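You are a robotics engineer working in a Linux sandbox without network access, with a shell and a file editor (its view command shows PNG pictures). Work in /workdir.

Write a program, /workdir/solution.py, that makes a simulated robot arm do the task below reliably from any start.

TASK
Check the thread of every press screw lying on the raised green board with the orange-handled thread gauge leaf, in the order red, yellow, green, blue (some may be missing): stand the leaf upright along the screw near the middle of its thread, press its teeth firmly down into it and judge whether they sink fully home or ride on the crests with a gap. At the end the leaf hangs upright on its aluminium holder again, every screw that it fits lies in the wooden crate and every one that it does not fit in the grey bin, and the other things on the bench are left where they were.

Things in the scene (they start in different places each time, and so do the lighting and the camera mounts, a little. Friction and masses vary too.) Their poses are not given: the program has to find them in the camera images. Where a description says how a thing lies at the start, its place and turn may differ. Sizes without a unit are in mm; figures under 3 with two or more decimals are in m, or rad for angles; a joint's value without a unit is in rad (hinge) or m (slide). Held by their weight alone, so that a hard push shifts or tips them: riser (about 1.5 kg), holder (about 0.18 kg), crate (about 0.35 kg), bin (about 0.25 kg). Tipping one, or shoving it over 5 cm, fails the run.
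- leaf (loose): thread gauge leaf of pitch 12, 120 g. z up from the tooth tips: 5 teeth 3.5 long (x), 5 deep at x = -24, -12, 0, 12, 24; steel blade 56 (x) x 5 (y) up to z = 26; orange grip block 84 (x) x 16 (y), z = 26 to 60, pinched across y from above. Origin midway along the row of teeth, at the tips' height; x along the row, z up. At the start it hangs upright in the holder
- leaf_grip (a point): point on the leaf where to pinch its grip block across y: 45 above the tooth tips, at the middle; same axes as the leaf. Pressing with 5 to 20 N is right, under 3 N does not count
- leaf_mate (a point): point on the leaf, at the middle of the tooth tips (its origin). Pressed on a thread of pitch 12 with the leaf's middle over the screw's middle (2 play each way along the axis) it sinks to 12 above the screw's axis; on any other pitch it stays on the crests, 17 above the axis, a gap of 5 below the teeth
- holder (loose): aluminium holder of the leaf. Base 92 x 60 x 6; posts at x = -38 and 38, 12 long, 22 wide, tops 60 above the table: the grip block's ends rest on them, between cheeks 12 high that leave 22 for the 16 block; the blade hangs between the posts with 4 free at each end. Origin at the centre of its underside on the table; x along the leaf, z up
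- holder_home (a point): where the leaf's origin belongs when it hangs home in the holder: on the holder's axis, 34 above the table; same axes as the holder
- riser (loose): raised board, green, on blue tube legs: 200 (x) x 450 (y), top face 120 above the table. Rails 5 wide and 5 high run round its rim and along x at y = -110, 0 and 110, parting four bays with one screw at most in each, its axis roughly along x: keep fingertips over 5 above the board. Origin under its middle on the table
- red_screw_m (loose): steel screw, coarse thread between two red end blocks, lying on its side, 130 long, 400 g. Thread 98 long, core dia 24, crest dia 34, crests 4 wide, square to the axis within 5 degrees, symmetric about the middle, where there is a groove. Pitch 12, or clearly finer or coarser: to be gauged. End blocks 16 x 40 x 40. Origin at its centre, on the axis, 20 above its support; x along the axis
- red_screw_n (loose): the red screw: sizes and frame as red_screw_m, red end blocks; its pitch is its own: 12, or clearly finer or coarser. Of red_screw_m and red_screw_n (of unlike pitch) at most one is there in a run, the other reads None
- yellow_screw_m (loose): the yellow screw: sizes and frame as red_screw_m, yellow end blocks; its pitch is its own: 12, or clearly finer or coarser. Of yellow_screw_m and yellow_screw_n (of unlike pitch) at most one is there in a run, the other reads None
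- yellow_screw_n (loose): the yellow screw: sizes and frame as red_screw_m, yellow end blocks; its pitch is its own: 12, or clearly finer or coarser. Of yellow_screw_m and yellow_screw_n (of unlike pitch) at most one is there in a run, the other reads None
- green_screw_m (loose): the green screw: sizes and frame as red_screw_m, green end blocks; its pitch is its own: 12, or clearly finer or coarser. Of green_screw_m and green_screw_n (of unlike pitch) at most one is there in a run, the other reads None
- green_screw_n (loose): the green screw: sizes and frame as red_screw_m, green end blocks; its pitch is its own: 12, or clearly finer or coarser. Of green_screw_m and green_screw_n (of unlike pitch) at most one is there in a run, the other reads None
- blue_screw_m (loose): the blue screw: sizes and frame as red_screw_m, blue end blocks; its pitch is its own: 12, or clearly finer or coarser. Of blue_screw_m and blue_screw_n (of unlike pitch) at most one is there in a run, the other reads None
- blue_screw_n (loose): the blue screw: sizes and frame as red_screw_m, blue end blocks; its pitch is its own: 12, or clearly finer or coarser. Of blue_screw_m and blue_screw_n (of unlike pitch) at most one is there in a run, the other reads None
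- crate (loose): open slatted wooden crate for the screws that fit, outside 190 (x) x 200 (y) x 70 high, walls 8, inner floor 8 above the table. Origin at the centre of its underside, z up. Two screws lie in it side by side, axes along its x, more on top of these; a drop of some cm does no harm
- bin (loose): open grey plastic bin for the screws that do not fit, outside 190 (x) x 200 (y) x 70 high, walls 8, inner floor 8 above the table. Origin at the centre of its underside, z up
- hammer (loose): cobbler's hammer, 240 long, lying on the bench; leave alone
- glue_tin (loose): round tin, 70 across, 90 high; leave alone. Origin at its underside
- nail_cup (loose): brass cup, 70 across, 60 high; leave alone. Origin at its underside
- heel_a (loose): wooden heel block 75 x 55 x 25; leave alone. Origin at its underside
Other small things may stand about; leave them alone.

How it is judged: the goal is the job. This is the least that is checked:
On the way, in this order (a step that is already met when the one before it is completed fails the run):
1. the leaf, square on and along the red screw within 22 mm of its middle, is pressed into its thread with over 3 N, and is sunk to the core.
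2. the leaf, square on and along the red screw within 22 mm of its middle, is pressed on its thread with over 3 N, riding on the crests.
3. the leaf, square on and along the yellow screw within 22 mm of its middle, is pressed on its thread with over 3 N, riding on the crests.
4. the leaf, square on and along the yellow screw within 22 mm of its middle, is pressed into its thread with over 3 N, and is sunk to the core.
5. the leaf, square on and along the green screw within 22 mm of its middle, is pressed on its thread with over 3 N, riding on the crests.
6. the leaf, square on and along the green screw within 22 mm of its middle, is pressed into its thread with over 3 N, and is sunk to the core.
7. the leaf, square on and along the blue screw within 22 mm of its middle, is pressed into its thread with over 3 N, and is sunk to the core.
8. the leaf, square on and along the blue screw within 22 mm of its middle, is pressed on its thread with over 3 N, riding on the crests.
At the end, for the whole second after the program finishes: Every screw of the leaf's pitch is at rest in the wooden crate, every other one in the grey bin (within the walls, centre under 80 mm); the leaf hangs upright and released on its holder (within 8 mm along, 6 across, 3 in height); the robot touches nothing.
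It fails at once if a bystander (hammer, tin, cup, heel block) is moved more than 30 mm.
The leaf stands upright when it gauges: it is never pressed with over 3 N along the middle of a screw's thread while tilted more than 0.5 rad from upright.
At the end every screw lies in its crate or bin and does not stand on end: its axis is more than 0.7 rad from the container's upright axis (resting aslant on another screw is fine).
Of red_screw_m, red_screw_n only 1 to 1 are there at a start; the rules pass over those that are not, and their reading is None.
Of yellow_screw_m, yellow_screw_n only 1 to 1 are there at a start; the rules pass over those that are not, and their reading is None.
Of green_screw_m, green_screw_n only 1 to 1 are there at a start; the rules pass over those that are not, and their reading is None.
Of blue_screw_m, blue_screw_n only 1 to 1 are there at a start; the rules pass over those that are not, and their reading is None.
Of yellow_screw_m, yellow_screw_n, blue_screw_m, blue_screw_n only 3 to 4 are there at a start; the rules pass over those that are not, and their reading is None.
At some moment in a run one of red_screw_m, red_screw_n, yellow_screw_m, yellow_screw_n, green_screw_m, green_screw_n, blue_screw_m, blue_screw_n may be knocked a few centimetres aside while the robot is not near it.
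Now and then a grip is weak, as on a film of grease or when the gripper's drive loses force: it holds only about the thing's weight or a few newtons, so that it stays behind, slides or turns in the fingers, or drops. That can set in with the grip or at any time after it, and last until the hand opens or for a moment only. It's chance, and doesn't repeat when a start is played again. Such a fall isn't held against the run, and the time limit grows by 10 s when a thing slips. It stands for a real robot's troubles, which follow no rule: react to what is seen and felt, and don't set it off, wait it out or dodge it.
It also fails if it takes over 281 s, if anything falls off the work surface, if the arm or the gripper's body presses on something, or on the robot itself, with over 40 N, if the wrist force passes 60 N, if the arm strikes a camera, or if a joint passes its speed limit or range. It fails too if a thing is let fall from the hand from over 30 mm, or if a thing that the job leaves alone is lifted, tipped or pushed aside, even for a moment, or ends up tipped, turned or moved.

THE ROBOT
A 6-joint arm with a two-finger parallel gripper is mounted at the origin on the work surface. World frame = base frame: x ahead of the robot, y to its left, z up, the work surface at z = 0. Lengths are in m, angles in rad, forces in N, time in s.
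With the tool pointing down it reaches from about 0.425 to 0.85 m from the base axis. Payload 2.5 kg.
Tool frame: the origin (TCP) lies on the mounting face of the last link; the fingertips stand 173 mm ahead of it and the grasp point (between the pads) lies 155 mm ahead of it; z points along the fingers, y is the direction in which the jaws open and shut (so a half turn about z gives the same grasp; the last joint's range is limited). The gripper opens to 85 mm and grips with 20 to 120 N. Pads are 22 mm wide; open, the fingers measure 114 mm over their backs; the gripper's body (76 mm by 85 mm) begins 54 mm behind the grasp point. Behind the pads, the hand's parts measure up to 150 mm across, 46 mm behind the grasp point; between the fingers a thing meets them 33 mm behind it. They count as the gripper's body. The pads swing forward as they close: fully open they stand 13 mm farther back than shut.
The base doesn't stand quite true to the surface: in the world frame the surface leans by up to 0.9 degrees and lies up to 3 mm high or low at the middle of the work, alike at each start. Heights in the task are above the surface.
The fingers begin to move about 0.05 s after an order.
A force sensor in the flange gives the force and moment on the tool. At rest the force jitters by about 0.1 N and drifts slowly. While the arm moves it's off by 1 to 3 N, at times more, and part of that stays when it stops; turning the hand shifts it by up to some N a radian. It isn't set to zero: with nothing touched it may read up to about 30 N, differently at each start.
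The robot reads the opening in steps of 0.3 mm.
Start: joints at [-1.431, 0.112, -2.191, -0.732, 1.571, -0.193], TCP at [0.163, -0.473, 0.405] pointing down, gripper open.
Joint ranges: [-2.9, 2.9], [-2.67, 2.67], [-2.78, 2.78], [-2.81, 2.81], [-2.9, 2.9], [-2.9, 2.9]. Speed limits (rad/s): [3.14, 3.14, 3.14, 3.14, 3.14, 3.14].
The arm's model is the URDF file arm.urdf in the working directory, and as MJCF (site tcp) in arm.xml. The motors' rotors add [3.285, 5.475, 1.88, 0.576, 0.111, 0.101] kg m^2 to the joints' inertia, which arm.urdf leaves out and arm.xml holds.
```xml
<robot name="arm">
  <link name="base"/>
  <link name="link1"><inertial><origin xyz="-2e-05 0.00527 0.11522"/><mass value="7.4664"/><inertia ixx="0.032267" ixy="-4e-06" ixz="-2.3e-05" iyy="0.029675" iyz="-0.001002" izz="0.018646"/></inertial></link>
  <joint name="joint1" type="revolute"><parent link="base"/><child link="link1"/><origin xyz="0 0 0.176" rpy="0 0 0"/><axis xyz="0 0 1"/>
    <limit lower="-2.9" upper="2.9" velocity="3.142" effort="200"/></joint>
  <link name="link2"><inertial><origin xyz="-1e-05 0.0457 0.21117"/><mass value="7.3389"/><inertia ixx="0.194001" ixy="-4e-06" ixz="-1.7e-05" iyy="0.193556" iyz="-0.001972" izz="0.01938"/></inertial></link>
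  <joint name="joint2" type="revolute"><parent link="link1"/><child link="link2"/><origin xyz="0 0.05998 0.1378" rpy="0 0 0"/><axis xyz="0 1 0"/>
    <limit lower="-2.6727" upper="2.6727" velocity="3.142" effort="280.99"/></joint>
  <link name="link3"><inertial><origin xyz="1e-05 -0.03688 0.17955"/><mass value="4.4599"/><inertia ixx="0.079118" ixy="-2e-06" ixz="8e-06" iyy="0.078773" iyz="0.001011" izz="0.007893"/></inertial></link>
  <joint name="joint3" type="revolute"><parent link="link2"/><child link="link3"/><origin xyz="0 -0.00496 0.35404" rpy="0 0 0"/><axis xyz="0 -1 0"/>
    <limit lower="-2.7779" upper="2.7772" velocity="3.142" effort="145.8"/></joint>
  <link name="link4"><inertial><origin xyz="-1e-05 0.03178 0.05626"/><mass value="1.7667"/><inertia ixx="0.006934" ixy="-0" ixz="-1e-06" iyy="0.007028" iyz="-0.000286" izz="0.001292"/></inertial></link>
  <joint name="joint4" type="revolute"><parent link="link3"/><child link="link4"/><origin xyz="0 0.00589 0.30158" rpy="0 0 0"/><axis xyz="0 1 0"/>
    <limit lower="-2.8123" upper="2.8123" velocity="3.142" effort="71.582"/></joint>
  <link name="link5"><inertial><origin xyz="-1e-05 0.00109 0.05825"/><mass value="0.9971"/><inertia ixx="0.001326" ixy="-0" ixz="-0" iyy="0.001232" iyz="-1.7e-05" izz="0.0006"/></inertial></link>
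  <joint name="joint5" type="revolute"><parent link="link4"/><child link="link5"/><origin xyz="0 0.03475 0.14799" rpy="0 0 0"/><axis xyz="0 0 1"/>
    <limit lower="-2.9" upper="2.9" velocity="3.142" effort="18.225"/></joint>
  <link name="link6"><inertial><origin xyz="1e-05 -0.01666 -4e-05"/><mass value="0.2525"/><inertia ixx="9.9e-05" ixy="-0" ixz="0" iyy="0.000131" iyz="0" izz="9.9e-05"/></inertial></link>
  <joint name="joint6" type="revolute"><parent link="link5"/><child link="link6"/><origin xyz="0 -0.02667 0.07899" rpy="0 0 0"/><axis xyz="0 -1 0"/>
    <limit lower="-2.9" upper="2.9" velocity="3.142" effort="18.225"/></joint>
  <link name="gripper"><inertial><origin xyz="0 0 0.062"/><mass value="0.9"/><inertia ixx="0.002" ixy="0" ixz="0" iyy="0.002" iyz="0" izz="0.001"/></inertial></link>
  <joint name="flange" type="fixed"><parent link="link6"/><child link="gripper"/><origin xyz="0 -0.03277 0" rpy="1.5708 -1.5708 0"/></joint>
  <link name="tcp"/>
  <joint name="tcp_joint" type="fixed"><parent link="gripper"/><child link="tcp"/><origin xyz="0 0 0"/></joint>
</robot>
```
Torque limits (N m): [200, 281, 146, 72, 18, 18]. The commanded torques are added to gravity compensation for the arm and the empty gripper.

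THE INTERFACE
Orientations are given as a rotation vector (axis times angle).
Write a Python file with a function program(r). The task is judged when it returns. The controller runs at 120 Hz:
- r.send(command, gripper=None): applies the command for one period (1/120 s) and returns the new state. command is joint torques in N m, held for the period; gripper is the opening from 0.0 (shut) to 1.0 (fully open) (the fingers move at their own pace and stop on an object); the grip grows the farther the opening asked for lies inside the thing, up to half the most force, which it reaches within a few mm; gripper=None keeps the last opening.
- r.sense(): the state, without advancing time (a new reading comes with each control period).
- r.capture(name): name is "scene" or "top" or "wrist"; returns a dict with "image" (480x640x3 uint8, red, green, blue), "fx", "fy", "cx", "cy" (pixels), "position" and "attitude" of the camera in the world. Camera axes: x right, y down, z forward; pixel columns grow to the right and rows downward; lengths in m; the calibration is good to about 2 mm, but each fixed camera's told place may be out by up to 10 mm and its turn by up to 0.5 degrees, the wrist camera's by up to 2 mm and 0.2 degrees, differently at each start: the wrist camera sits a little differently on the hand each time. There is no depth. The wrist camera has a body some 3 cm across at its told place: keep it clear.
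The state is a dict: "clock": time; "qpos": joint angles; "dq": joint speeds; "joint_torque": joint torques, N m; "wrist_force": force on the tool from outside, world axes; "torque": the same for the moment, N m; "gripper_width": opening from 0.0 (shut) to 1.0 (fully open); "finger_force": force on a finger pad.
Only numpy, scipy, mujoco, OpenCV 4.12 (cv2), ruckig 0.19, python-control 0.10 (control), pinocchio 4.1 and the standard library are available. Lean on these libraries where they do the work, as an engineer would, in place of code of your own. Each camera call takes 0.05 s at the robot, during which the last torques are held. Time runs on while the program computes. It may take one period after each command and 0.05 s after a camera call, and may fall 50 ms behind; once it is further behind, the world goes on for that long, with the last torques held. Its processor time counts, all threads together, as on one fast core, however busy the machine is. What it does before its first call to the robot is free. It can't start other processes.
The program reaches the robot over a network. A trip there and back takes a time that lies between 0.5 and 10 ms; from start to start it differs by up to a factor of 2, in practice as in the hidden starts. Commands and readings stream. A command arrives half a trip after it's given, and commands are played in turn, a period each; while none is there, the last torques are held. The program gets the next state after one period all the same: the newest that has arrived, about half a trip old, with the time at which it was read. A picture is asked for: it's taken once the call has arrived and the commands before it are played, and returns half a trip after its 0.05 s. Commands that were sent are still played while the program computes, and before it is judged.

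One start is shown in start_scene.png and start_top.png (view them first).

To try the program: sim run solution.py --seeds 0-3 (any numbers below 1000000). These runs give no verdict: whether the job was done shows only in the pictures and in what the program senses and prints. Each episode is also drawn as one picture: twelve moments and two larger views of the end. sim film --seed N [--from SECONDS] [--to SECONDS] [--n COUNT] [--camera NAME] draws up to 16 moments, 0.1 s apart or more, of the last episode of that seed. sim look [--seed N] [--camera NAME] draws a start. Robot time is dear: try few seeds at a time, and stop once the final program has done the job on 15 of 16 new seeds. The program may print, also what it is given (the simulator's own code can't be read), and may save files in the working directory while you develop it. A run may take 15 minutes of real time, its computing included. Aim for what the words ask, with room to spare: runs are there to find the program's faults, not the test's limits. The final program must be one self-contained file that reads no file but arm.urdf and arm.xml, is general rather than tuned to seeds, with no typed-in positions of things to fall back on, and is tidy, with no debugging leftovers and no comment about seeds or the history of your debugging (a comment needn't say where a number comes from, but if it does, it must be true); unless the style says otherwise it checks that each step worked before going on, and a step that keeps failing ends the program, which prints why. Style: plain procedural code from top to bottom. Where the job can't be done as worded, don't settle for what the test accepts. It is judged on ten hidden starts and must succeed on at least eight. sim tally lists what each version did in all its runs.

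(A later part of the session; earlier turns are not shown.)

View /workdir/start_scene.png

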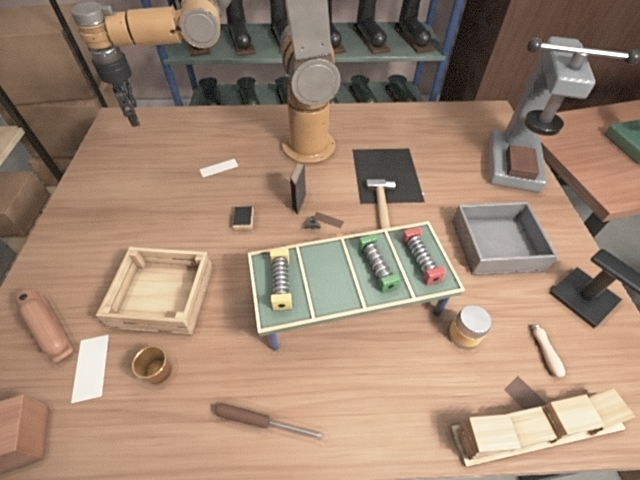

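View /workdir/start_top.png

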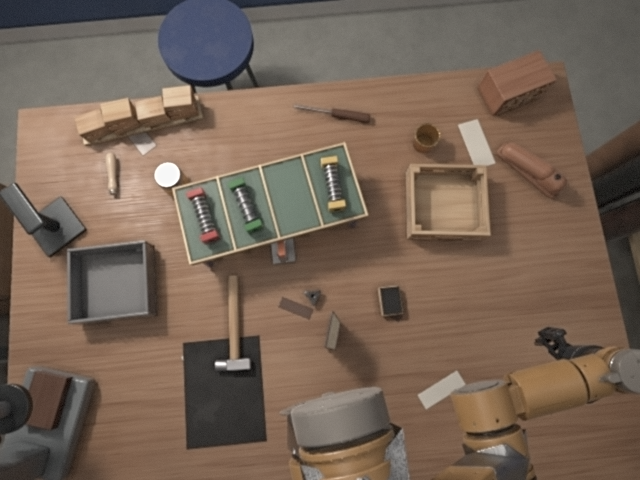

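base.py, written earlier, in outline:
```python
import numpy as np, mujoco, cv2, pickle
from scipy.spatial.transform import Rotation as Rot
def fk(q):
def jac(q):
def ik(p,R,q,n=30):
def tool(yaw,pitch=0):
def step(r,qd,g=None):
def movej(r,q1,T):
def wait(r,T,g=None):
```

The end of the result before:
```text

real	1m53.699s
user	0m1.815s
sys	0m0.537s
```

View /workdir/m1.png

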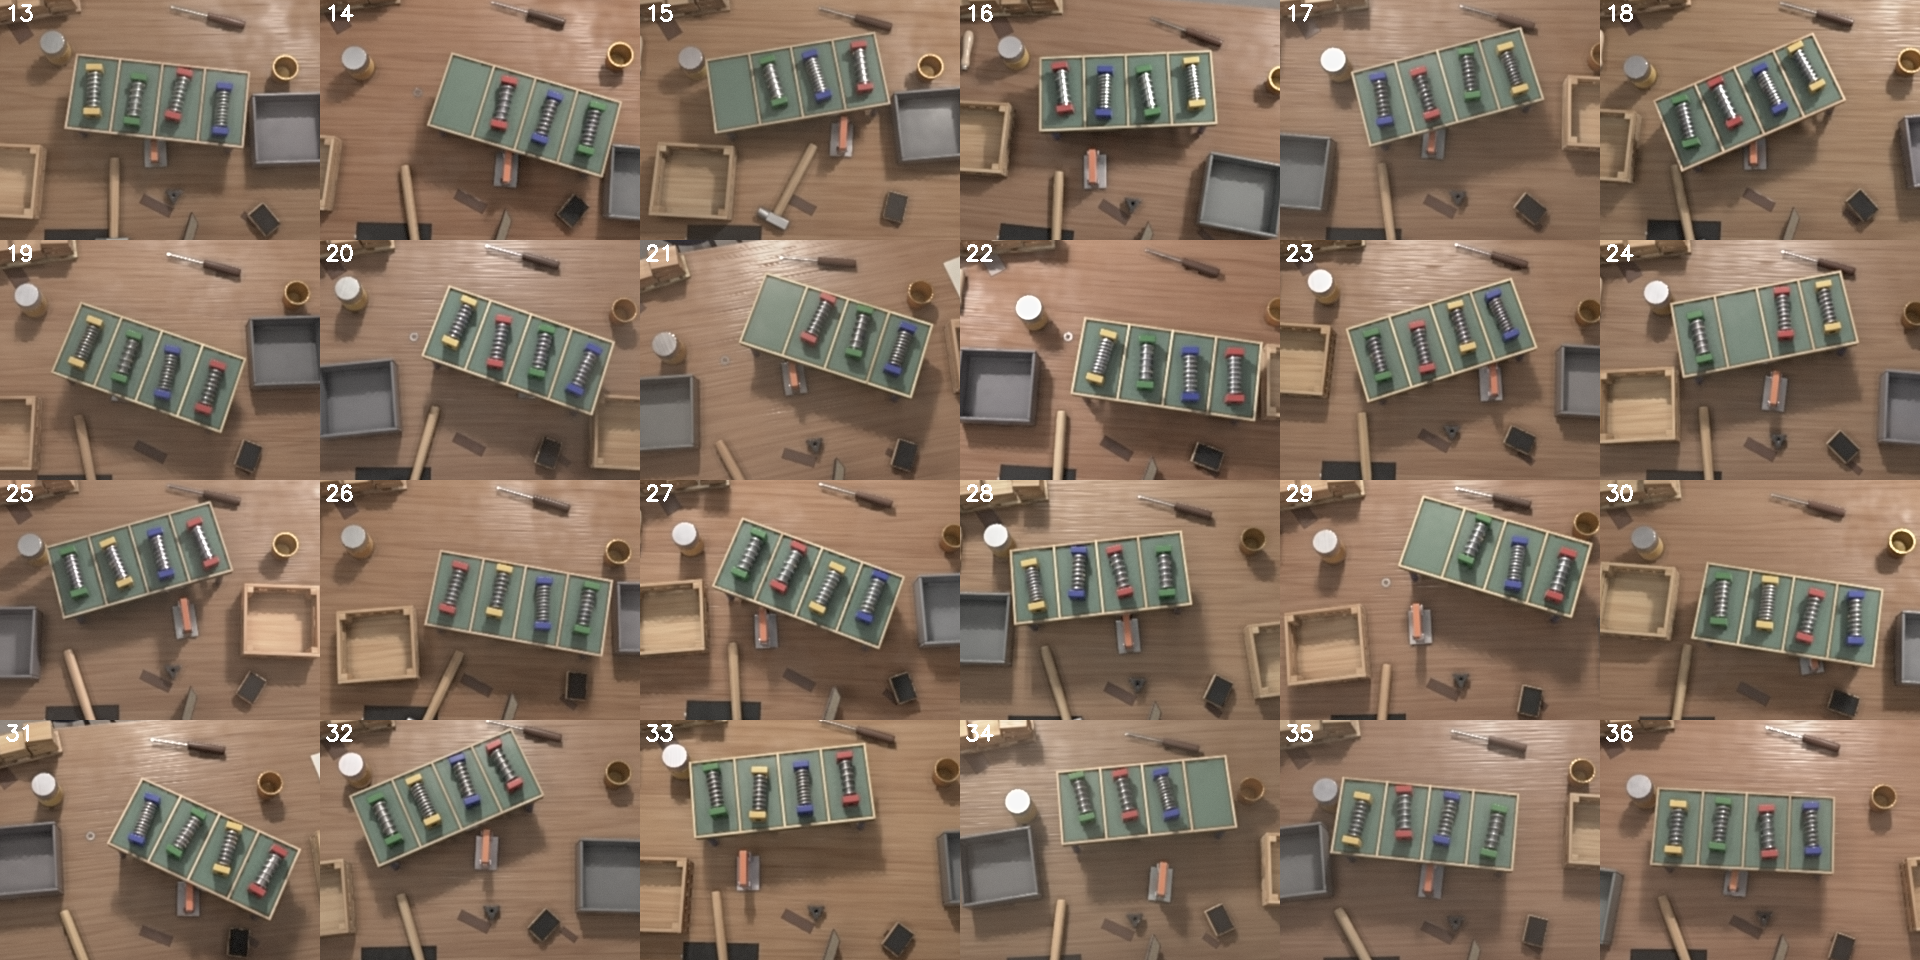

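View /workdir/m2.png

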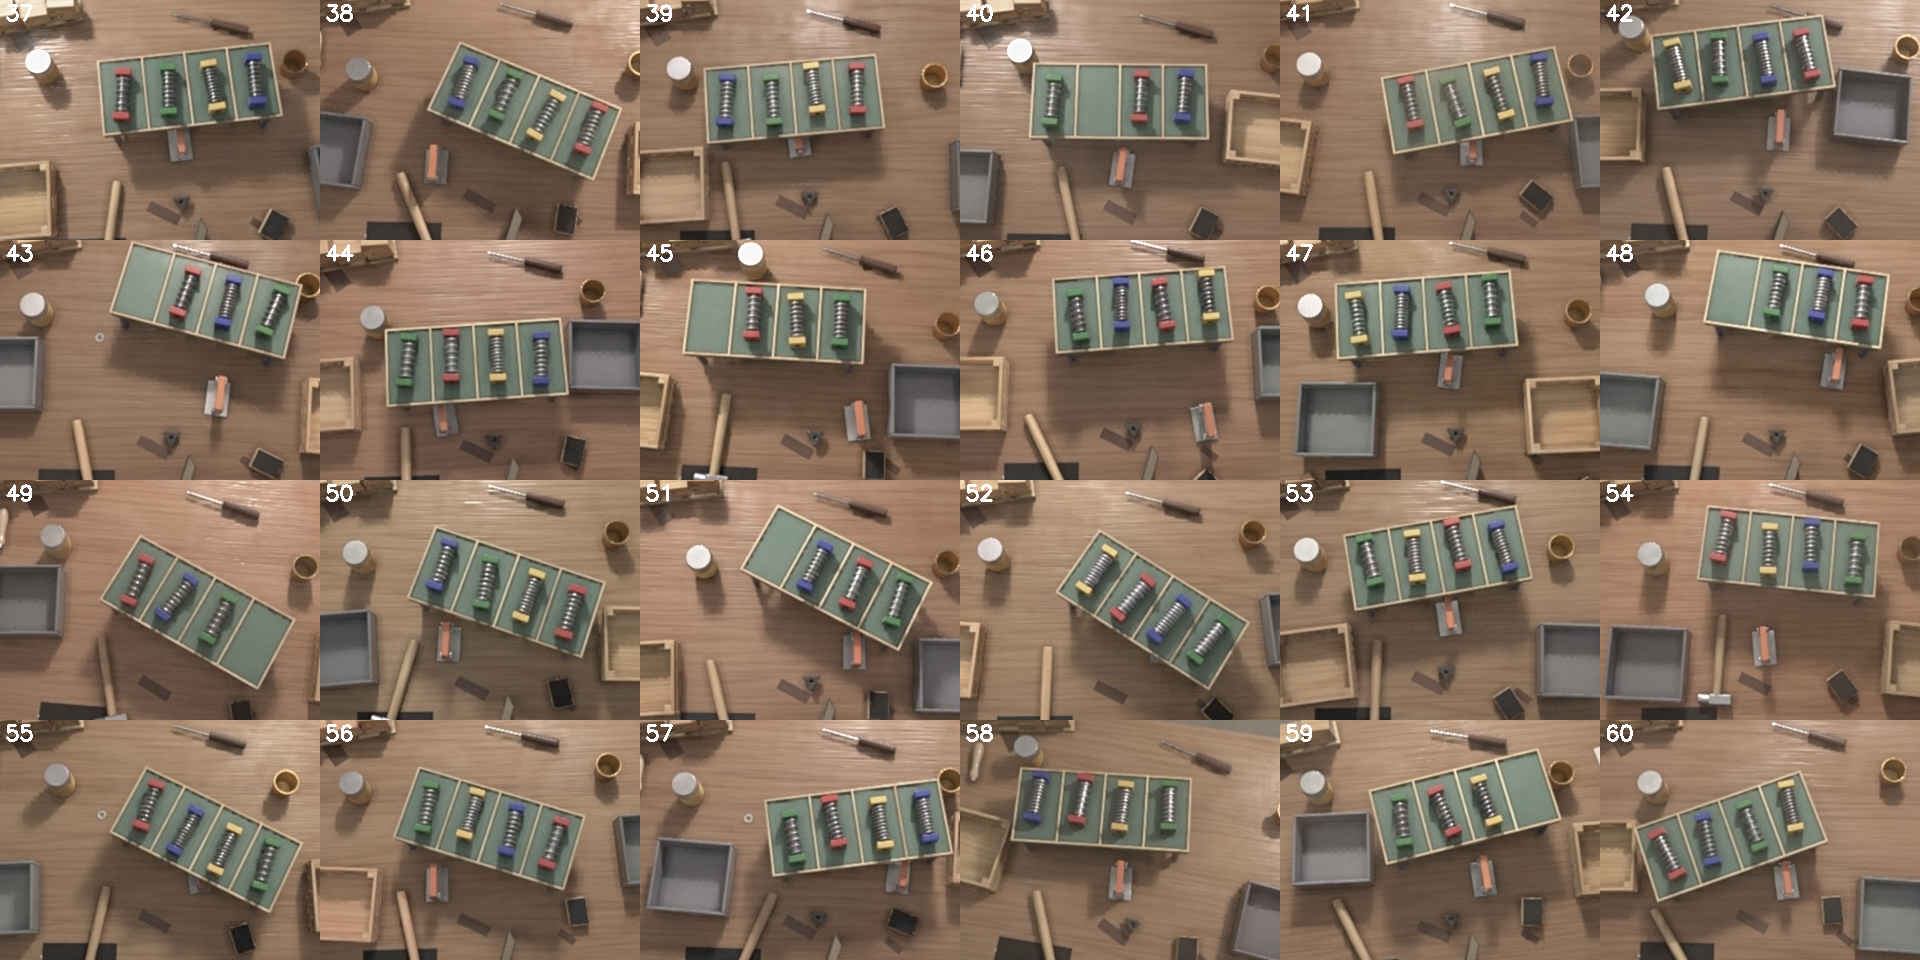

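```bash
cd /workdir; cat > p1.py <<'E'
def program(r):
    init(r); caps=[]
    def cap(n):
        c=r.capture(n); c['q']=S['s']['qpos']; caps.append(c); return c
    c=cap('top');cap('scene'); tag=int(c['position'][0]*1e5)%10000; print(tag,c['position'])
    for p,y,pt,T in [((.5,-.33,.33),0,0,1.5),((.58,-0.05,.36),0,0,1.3),((.5,.33,.33),0,0,1.4),((.6,.08,.26),0,0,1.3),((.47,0,.24),0,0,1.2),((.46,0,.26),0,.3,1.),((.42,0.03,.2),-2.3,0,2.2),((.42,-0.05,.2),-2.5,0.,1)]:
        q=ik(np.array(p),tool(y,pt),S['q'],100)
        if np.abs(q).max()>2.75: print('skip',q); continue
        movej(r,q,T); wait(r,.3); cap('wrist')
    pickle.dump((caps,np.array(LOG)),open(f'd/p1_{tag}.pkl','wb'))
E
cat base.py p1.py > probe1.py; sim run probe1.py --seeds 0;sim run probe1.py --seeds 4; sim run probe1.py --seeds 11
cat > show.py <<'E'
import pickle,cv2,numpy as np,sys
c,L=pickle.load(open(sys.argv[1],'rb'))
im=[x['image'][...,::-1] for x in c[int(sys.argv[2]):]]
while len(im)%3: im.append(im[0]*0)
cv2.imwrite(sys.argv[3],np.vstack([np.hstack(im[i:i+3]) for i in range(0,len(im),3)]))
E
python3 show.py d/p1_6942.pkl 2 m1.png
```

View /workdir/m1.png

```text
seed 0: ran (15.2 s)
  peaks (forces smoothed over 0.04 s; joint_speed as a share of its limit): {'wrist_N': 1.4, 'joint_speed': 0.64}
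  printed:
    6942 [ 0.26942999 -0.00943329  1.22580774]
seed 0 drawn, picture: /workdir/pics/film_4_0.png
1 run
seed 4: ran (15.21 s)
  peaks (forces smoothed over 0.04 s; joint_speed as a share of its limit): {'wrist_N': 1.42, 'joint_speed': 0.64}
  printed:
    4967 [ 0.24967407 -0.01062287  1.24390295]
seed 4 drawn, picture: /workdir/pics/film_5_4.png
1 run
seed 11: ran (15.14 s)
  peaks (forces smoothed over 0.04 s; joint_speed as a share of its limit): {'wrist_N': 1.37, 'joint_speed': 0.64}
  printed:
    5419 [ 0.25419939 -0.00695608  1.25607647]
seed 11 drawn, picture: /workdir/pics/film_6_11.png
1 run
```

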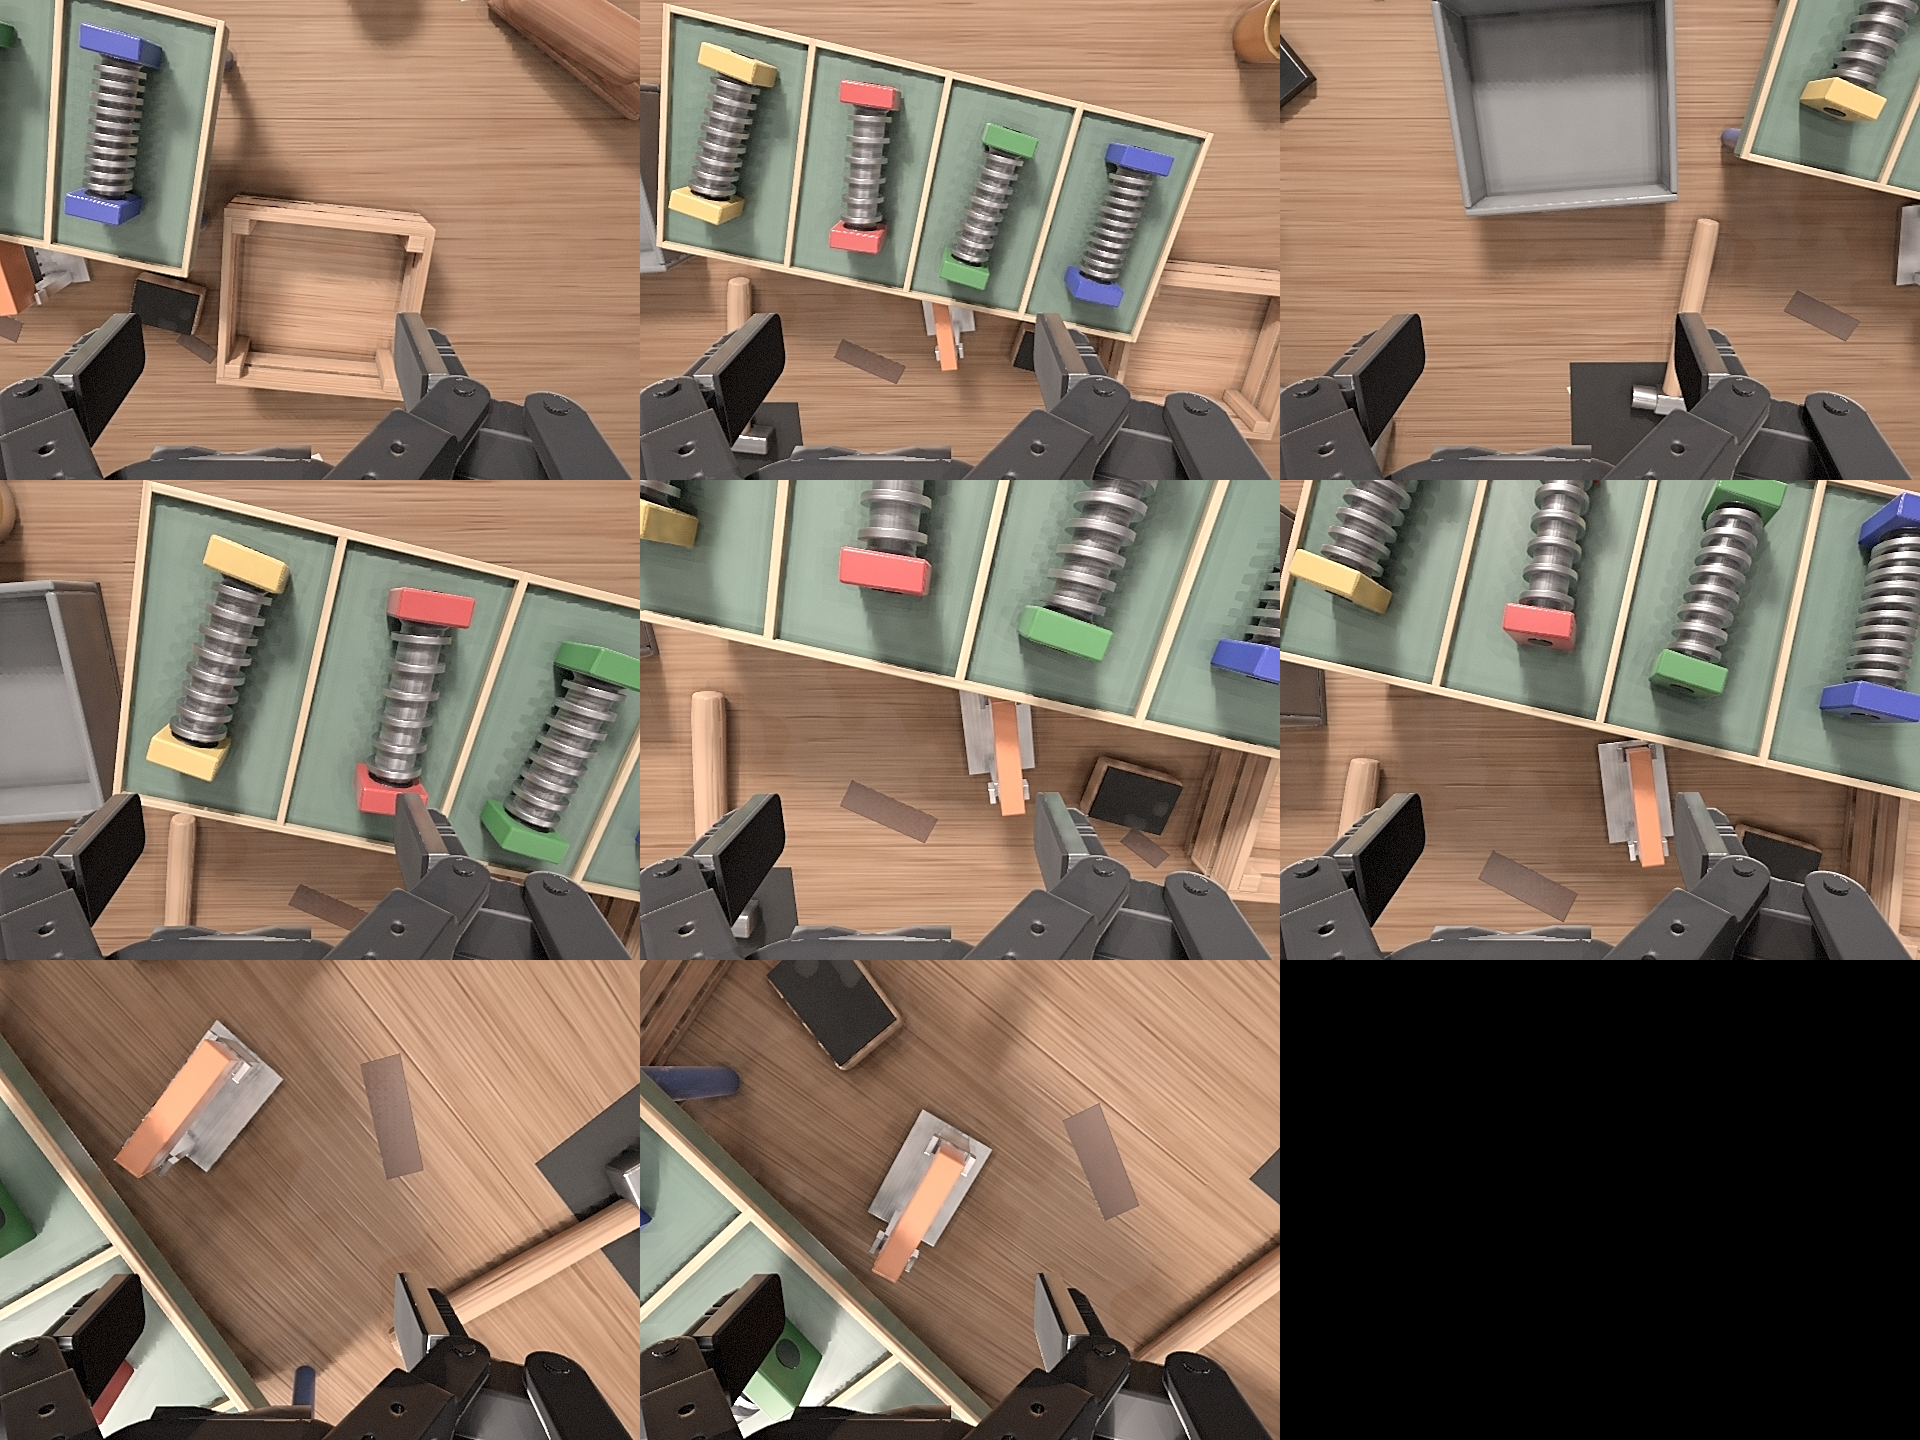

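```bash
cd /workdir; python3 -c "
import pickle,cv2,numpy as np
rows=[]
for t in [4967,5419]:
  c,L=pickle.load(open(f'd/p1_{t}.pkl','rb'))
  rows.append(np.hstack([x['image'][...,::-1] for x in c[-3:]]))
cv2.imwrite('m1.png',np.vstack(rows))
c,L=pickle.load(open(f'd/p1_6942.pkl','rb'))
a=cv2.resize(c[-2]['image'][40:280,60:300,::-1],None,fx=4,fy=4,interpolation=cv2.INTER_CUBIC)
b=cv2.resize(c[-1]['image'][130:370,140:380,::-1],None,fx=4,fy=4,interpolation=cv2.INTER_CUBIC)
cv2.imwrite('m2.png',np.hstack([a,b]))
"
```

View /workdir/m1.png

View /workdir/m2.png

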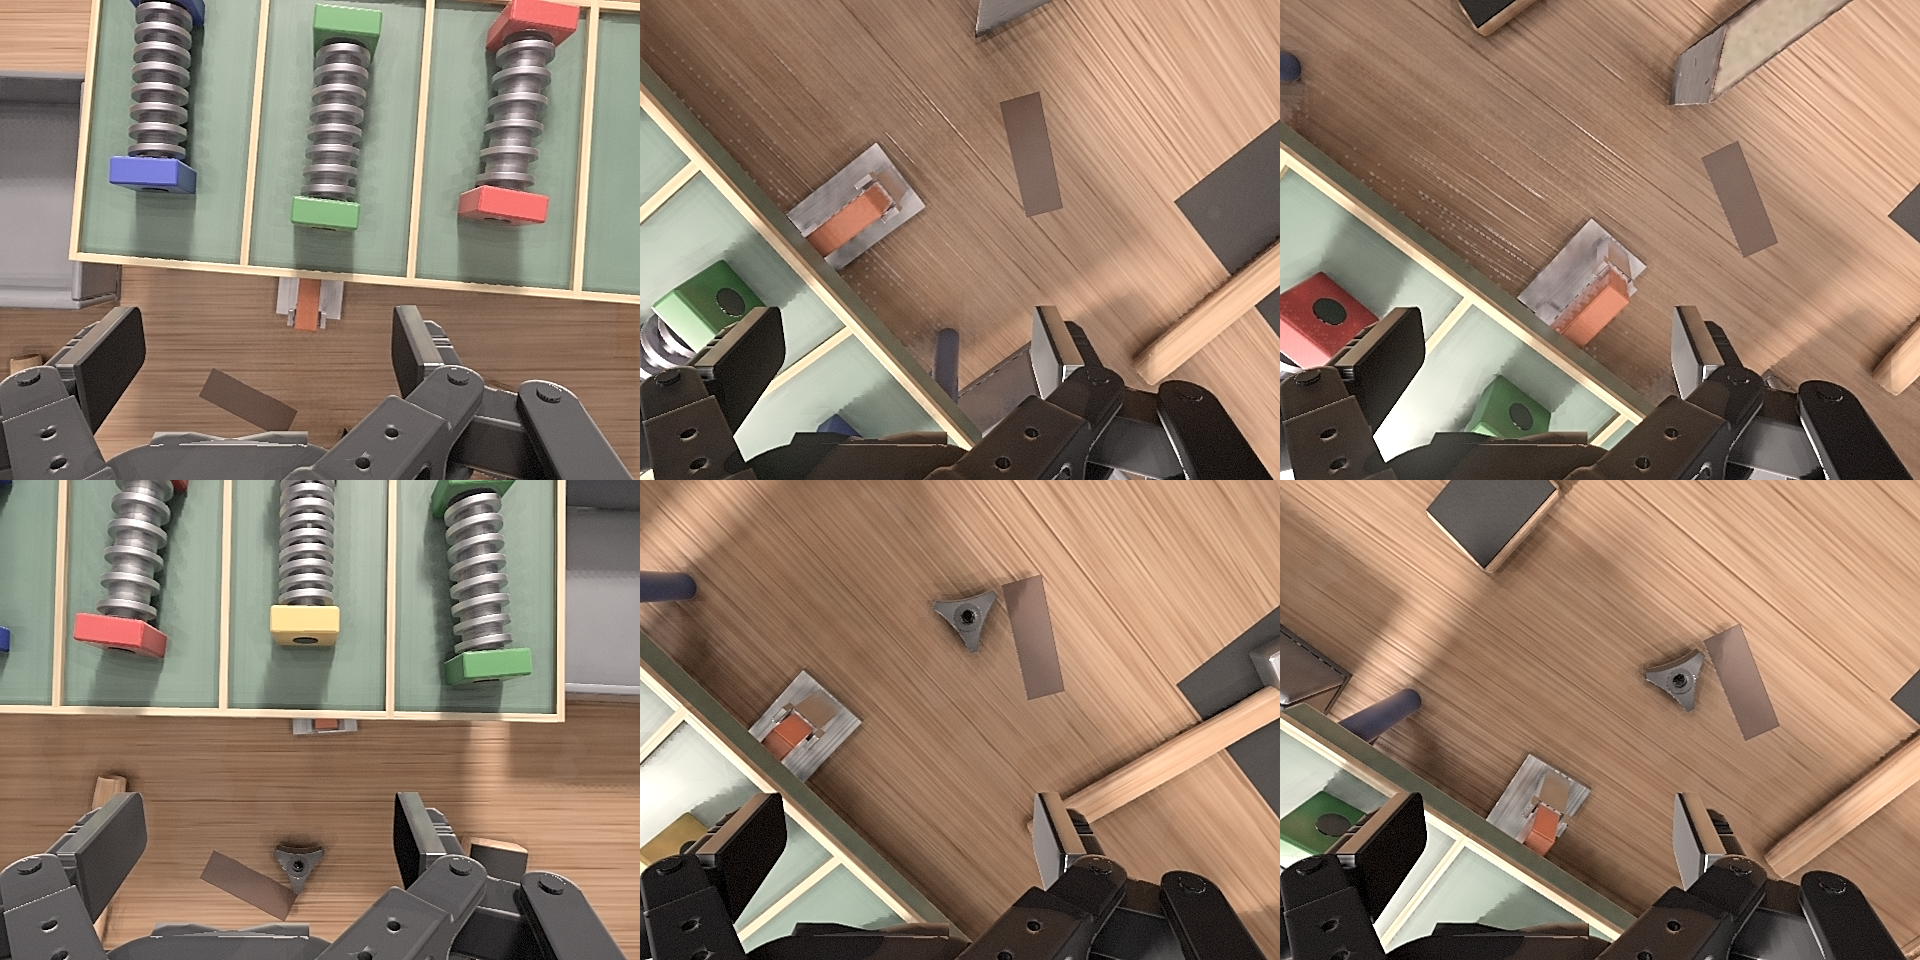

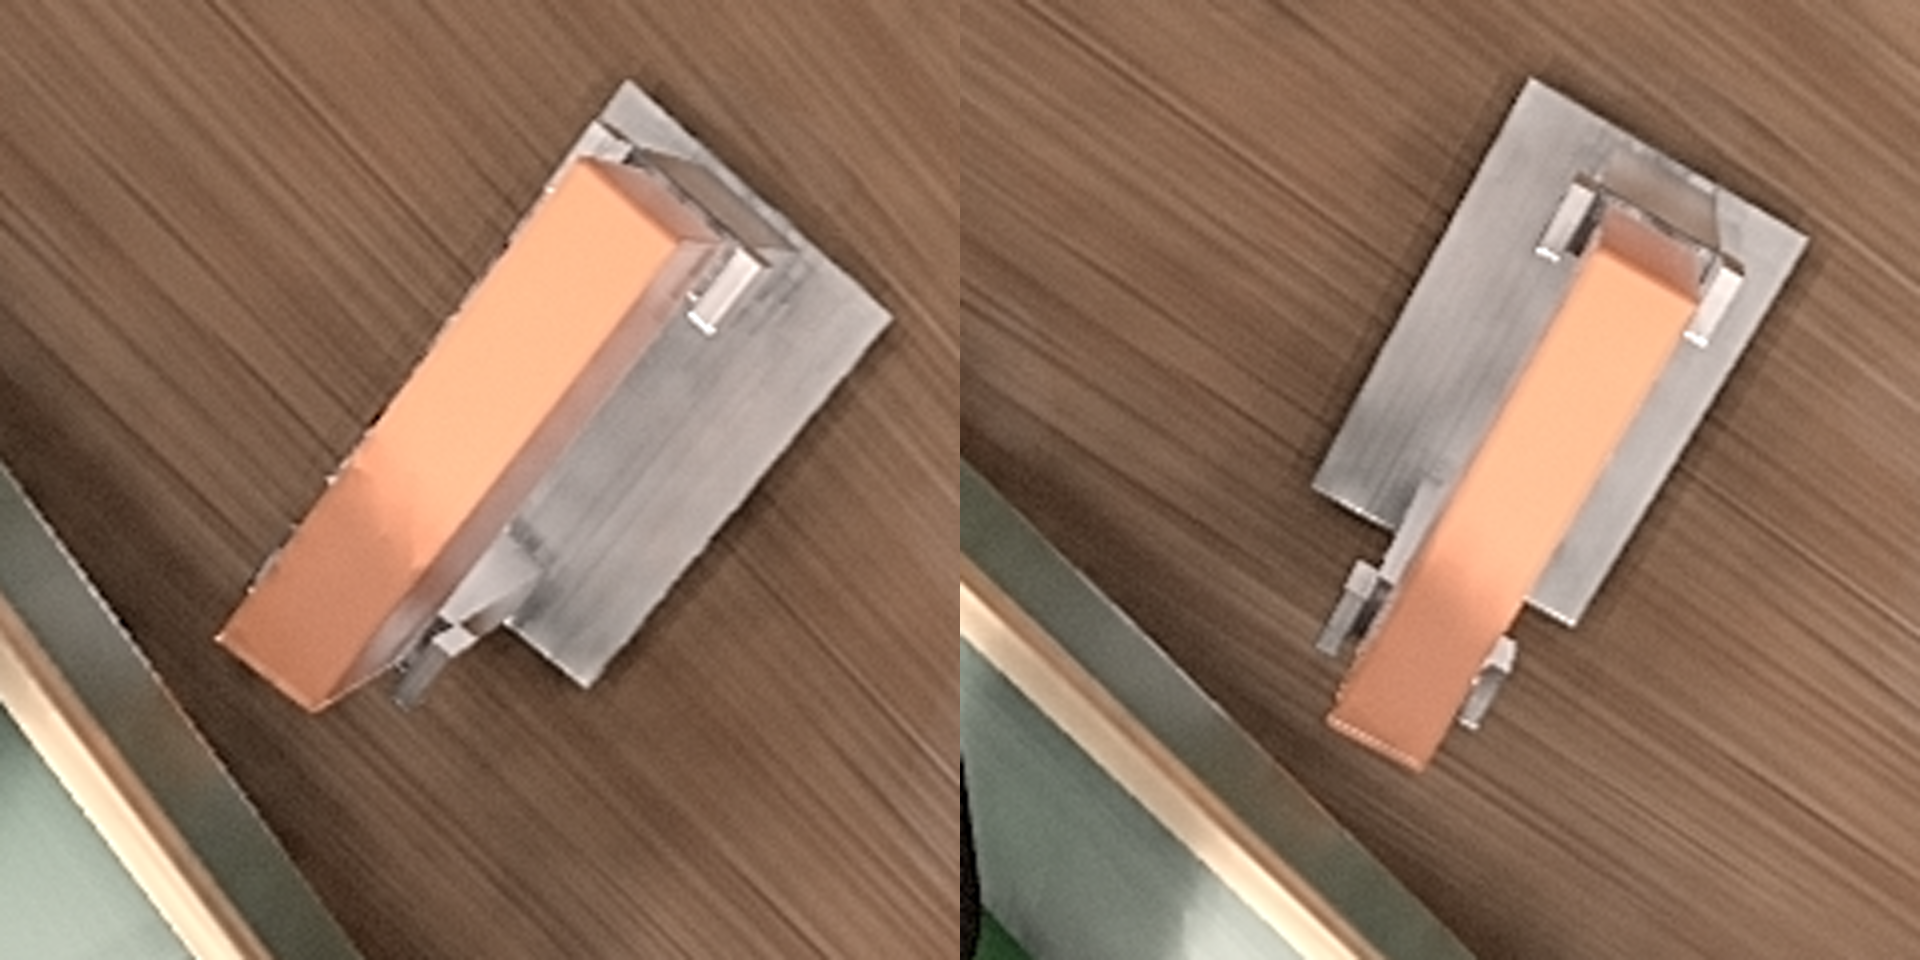

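```bash
cd /workdir; cat > vis0.py <<'E'
import numpy as np, cv2, pickle
from scipy.spatial.transform import Rotation as Rot
from base import fk
np.set_printoptions(precision=4,suppress=True,linewidth=160)
for t in [6942,4967,5419]:
    c,L=pickle.load(open(f'd/p1_{t}.pkl','rb'))
    for v in c[2:]:
        p,R=fk(v['q']); print(R.T@(v['position']-p), Rot.from_matrix(R.T@Rot.from_rotvec(v['attitude']).as_matrix()).as_rotvec(), v['fx'],v['cx'],v['cy'])
    print()
cam=pickle.load(open('d/p1_4967.pkl','rb'))[0][0]
print({k:v for k,v in cam.items() if k!='image'})
def plan(v,z,res=0.004):
    R=Rot.from_rotvec(v['attitude']).as_matrix();K=np.array([[v['fx'],0,v['cx']],[0,v['fy'],v['cy']],[0,0,1]])
    H=K@R.T@np.c_[[0,-res,0],[-res,0,0],np.array([.92,.65,z])-v['position']]
    return cv2.warpPerspective(v['image'],H,(325,175),flags=cv2.WARP_INVERSE_MAP|cv2.INTER_LINEAR)
rows=[]
for s in [13,22,35,41,49,52,58,60]:
    cam['image']=cv2.imread(f'looks/top_{s}.png')[...,::-1].copy()
    a=plan(cam,.07); f=np.log(a.astype(float)+8); R,G,B=f[...,0],f[...,1],f[...,2]
    g=lambda x:np.repeat(np.clip(x,0,255).astype(np.uint8)[...,None],3,2)
    rows.append(np.hstack([a[...,::-1],g(128+400*(G-R)),g(300*(R-B)),g(600*(G-B)),g(128+900*(2*G-R-B))]))
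cv2.imwrite('m1.png',np.vstack(rows))
E
python3 vis0.py
```

View /workdir/m1.png

```text
[ 0.073   0.0176 -0.1258] [-0.2279 -0.2275  1.5582] 424.88160266836564 319.8496483030118 236.67717210458582
[ 0.073   0.0176 -0.1258] [-0.2279 -0.2275  1.5582] 424.88160266836564 319.8496483030118 236.67717210458582
[ 0.073   0.0176 -0.1258] [-0.2279 -0.2275  1.5582] 424.88160266836564 319.8496483030118 236.67717210458582
[ 0.073   0.0175 -0.1258] [-0.2279 -0.2275  1.5582] 424.88160266836564 319.8496483030118 236.67717210458582
[ 0.073   0.0175 -0.1258] [-0.2279 -0.2275  1.5582] 424.88160266836564 319.8496483030118 236.67717210458582
[ 0.073   0.0176 -0.1258] [-0.2279 -0.2275  1.5582] 424.88160266836564 319.8496483030118 236.67717210458582
[ 0.073   0.0176 -0.1258] [-0.2279 -0.2275  1.5582] 424.88160266836564 319.8496483030118 236.67717210458582
[ 0.073   0.0176 -0.1258] [-0.2279 -0.2275  1.5582] 424.88160266836564 319.8496483030118 236.67717210458582

[ 0.073   0.0176 -0.1258] [-0.2279 -0.2275  1.5582] 424.88160266836564 319.8496483030118 236.67717210458582
[ 0.073   0.0176 -0.1258] [-0.2279 -0.2275  1.5582] 424.88160266836564 319.8496483030118 236.67717210458582
[ 0.073   0.0176 -0.1258] [-0.2279 -0.2275  1.5582] 424.88160266836564 319.8496483030118 236.67717210458582
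[ 0.073   0.0175 -0.1258] [-0.2279 -0.2275  1.5582] 424.88160266836564 319.8496483030118 236.67717210458582
[ 0.073   0.0176 -0.1258] [-0.2279 -0.2275  1.5582] 424.88160266836564 319.8496483030118 236.67717210458582
[ 0.073   0.0176 -0.1258] [-0.2279 -0.2275  1.5582] 424.88160266836564 319.8496483030118 236.67717210458582
[ 0.073   0.0176 -0.1258] [-0.2279 -0.2275  1.5582] 424.88160266836564 319.8496483030118 236.67717210458582
[ 0.073   0.0176 -0.1258] [-0.2279 -0.2275  1.5582] 424.88160266836564 319.8496483030118 236.67717210458582

[ 0.073   0.0176 -0.1258] [-0.2279 -0.2275  1.5582] 424.88160266836564 319.8496483030118 236.67717210458582
[ 0.073   0.0176 -0.1258] [-0.2279 -0.2275  1.5582] 424.88160266836564 319.8496483030118 236.67717210458582
[ 0.073   0.0176 -0.1258] [-0.2279 -0.2275  1.5582] 424.88160266836564 319.8496483030118 236.67717210458582
[ 0.073   0.0176 -0.1258] [-0.2279 -0.2275  1.5582] 424.88160266836564 319.8496483030118 236.67717210458582
[ 0.073   0.0176 -0.1258] [-0.2279 -0.2275  1.5582] 424.88160266836564 319.8496483030118 236.67717210458582
[ 0.073   0.0176 -0.1258] [-0.2279 -0.2275  1.5582] 424.88160266836564 319.8496483030118 236.67717210458582
[ 0.073   0.0176 -0.1258] [-0.2279 -0.2275  1.5582] 424.88160266836564 319.8496483030118 236.67717210458582
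[ 0.073   0.0176 -0.1258] [-0.2279 -0.2275  1.5582] 424.88160266836564 319.8496483030118 236.67717210458582

{'fx': 460.023503122899, 'fy': 460.023503122899, 'cx': 313.58833394873193, 'cy': 239.33737104987497, 'position': array([ 0.2497, -0.0106,  1.2439]), 'attitude': array([-2.2003,  2.0156, -0.2016]), 'q': array([-1.4306,  0.1163, -2.1984, -0.7269,  1.5708, -0.1925])}
```

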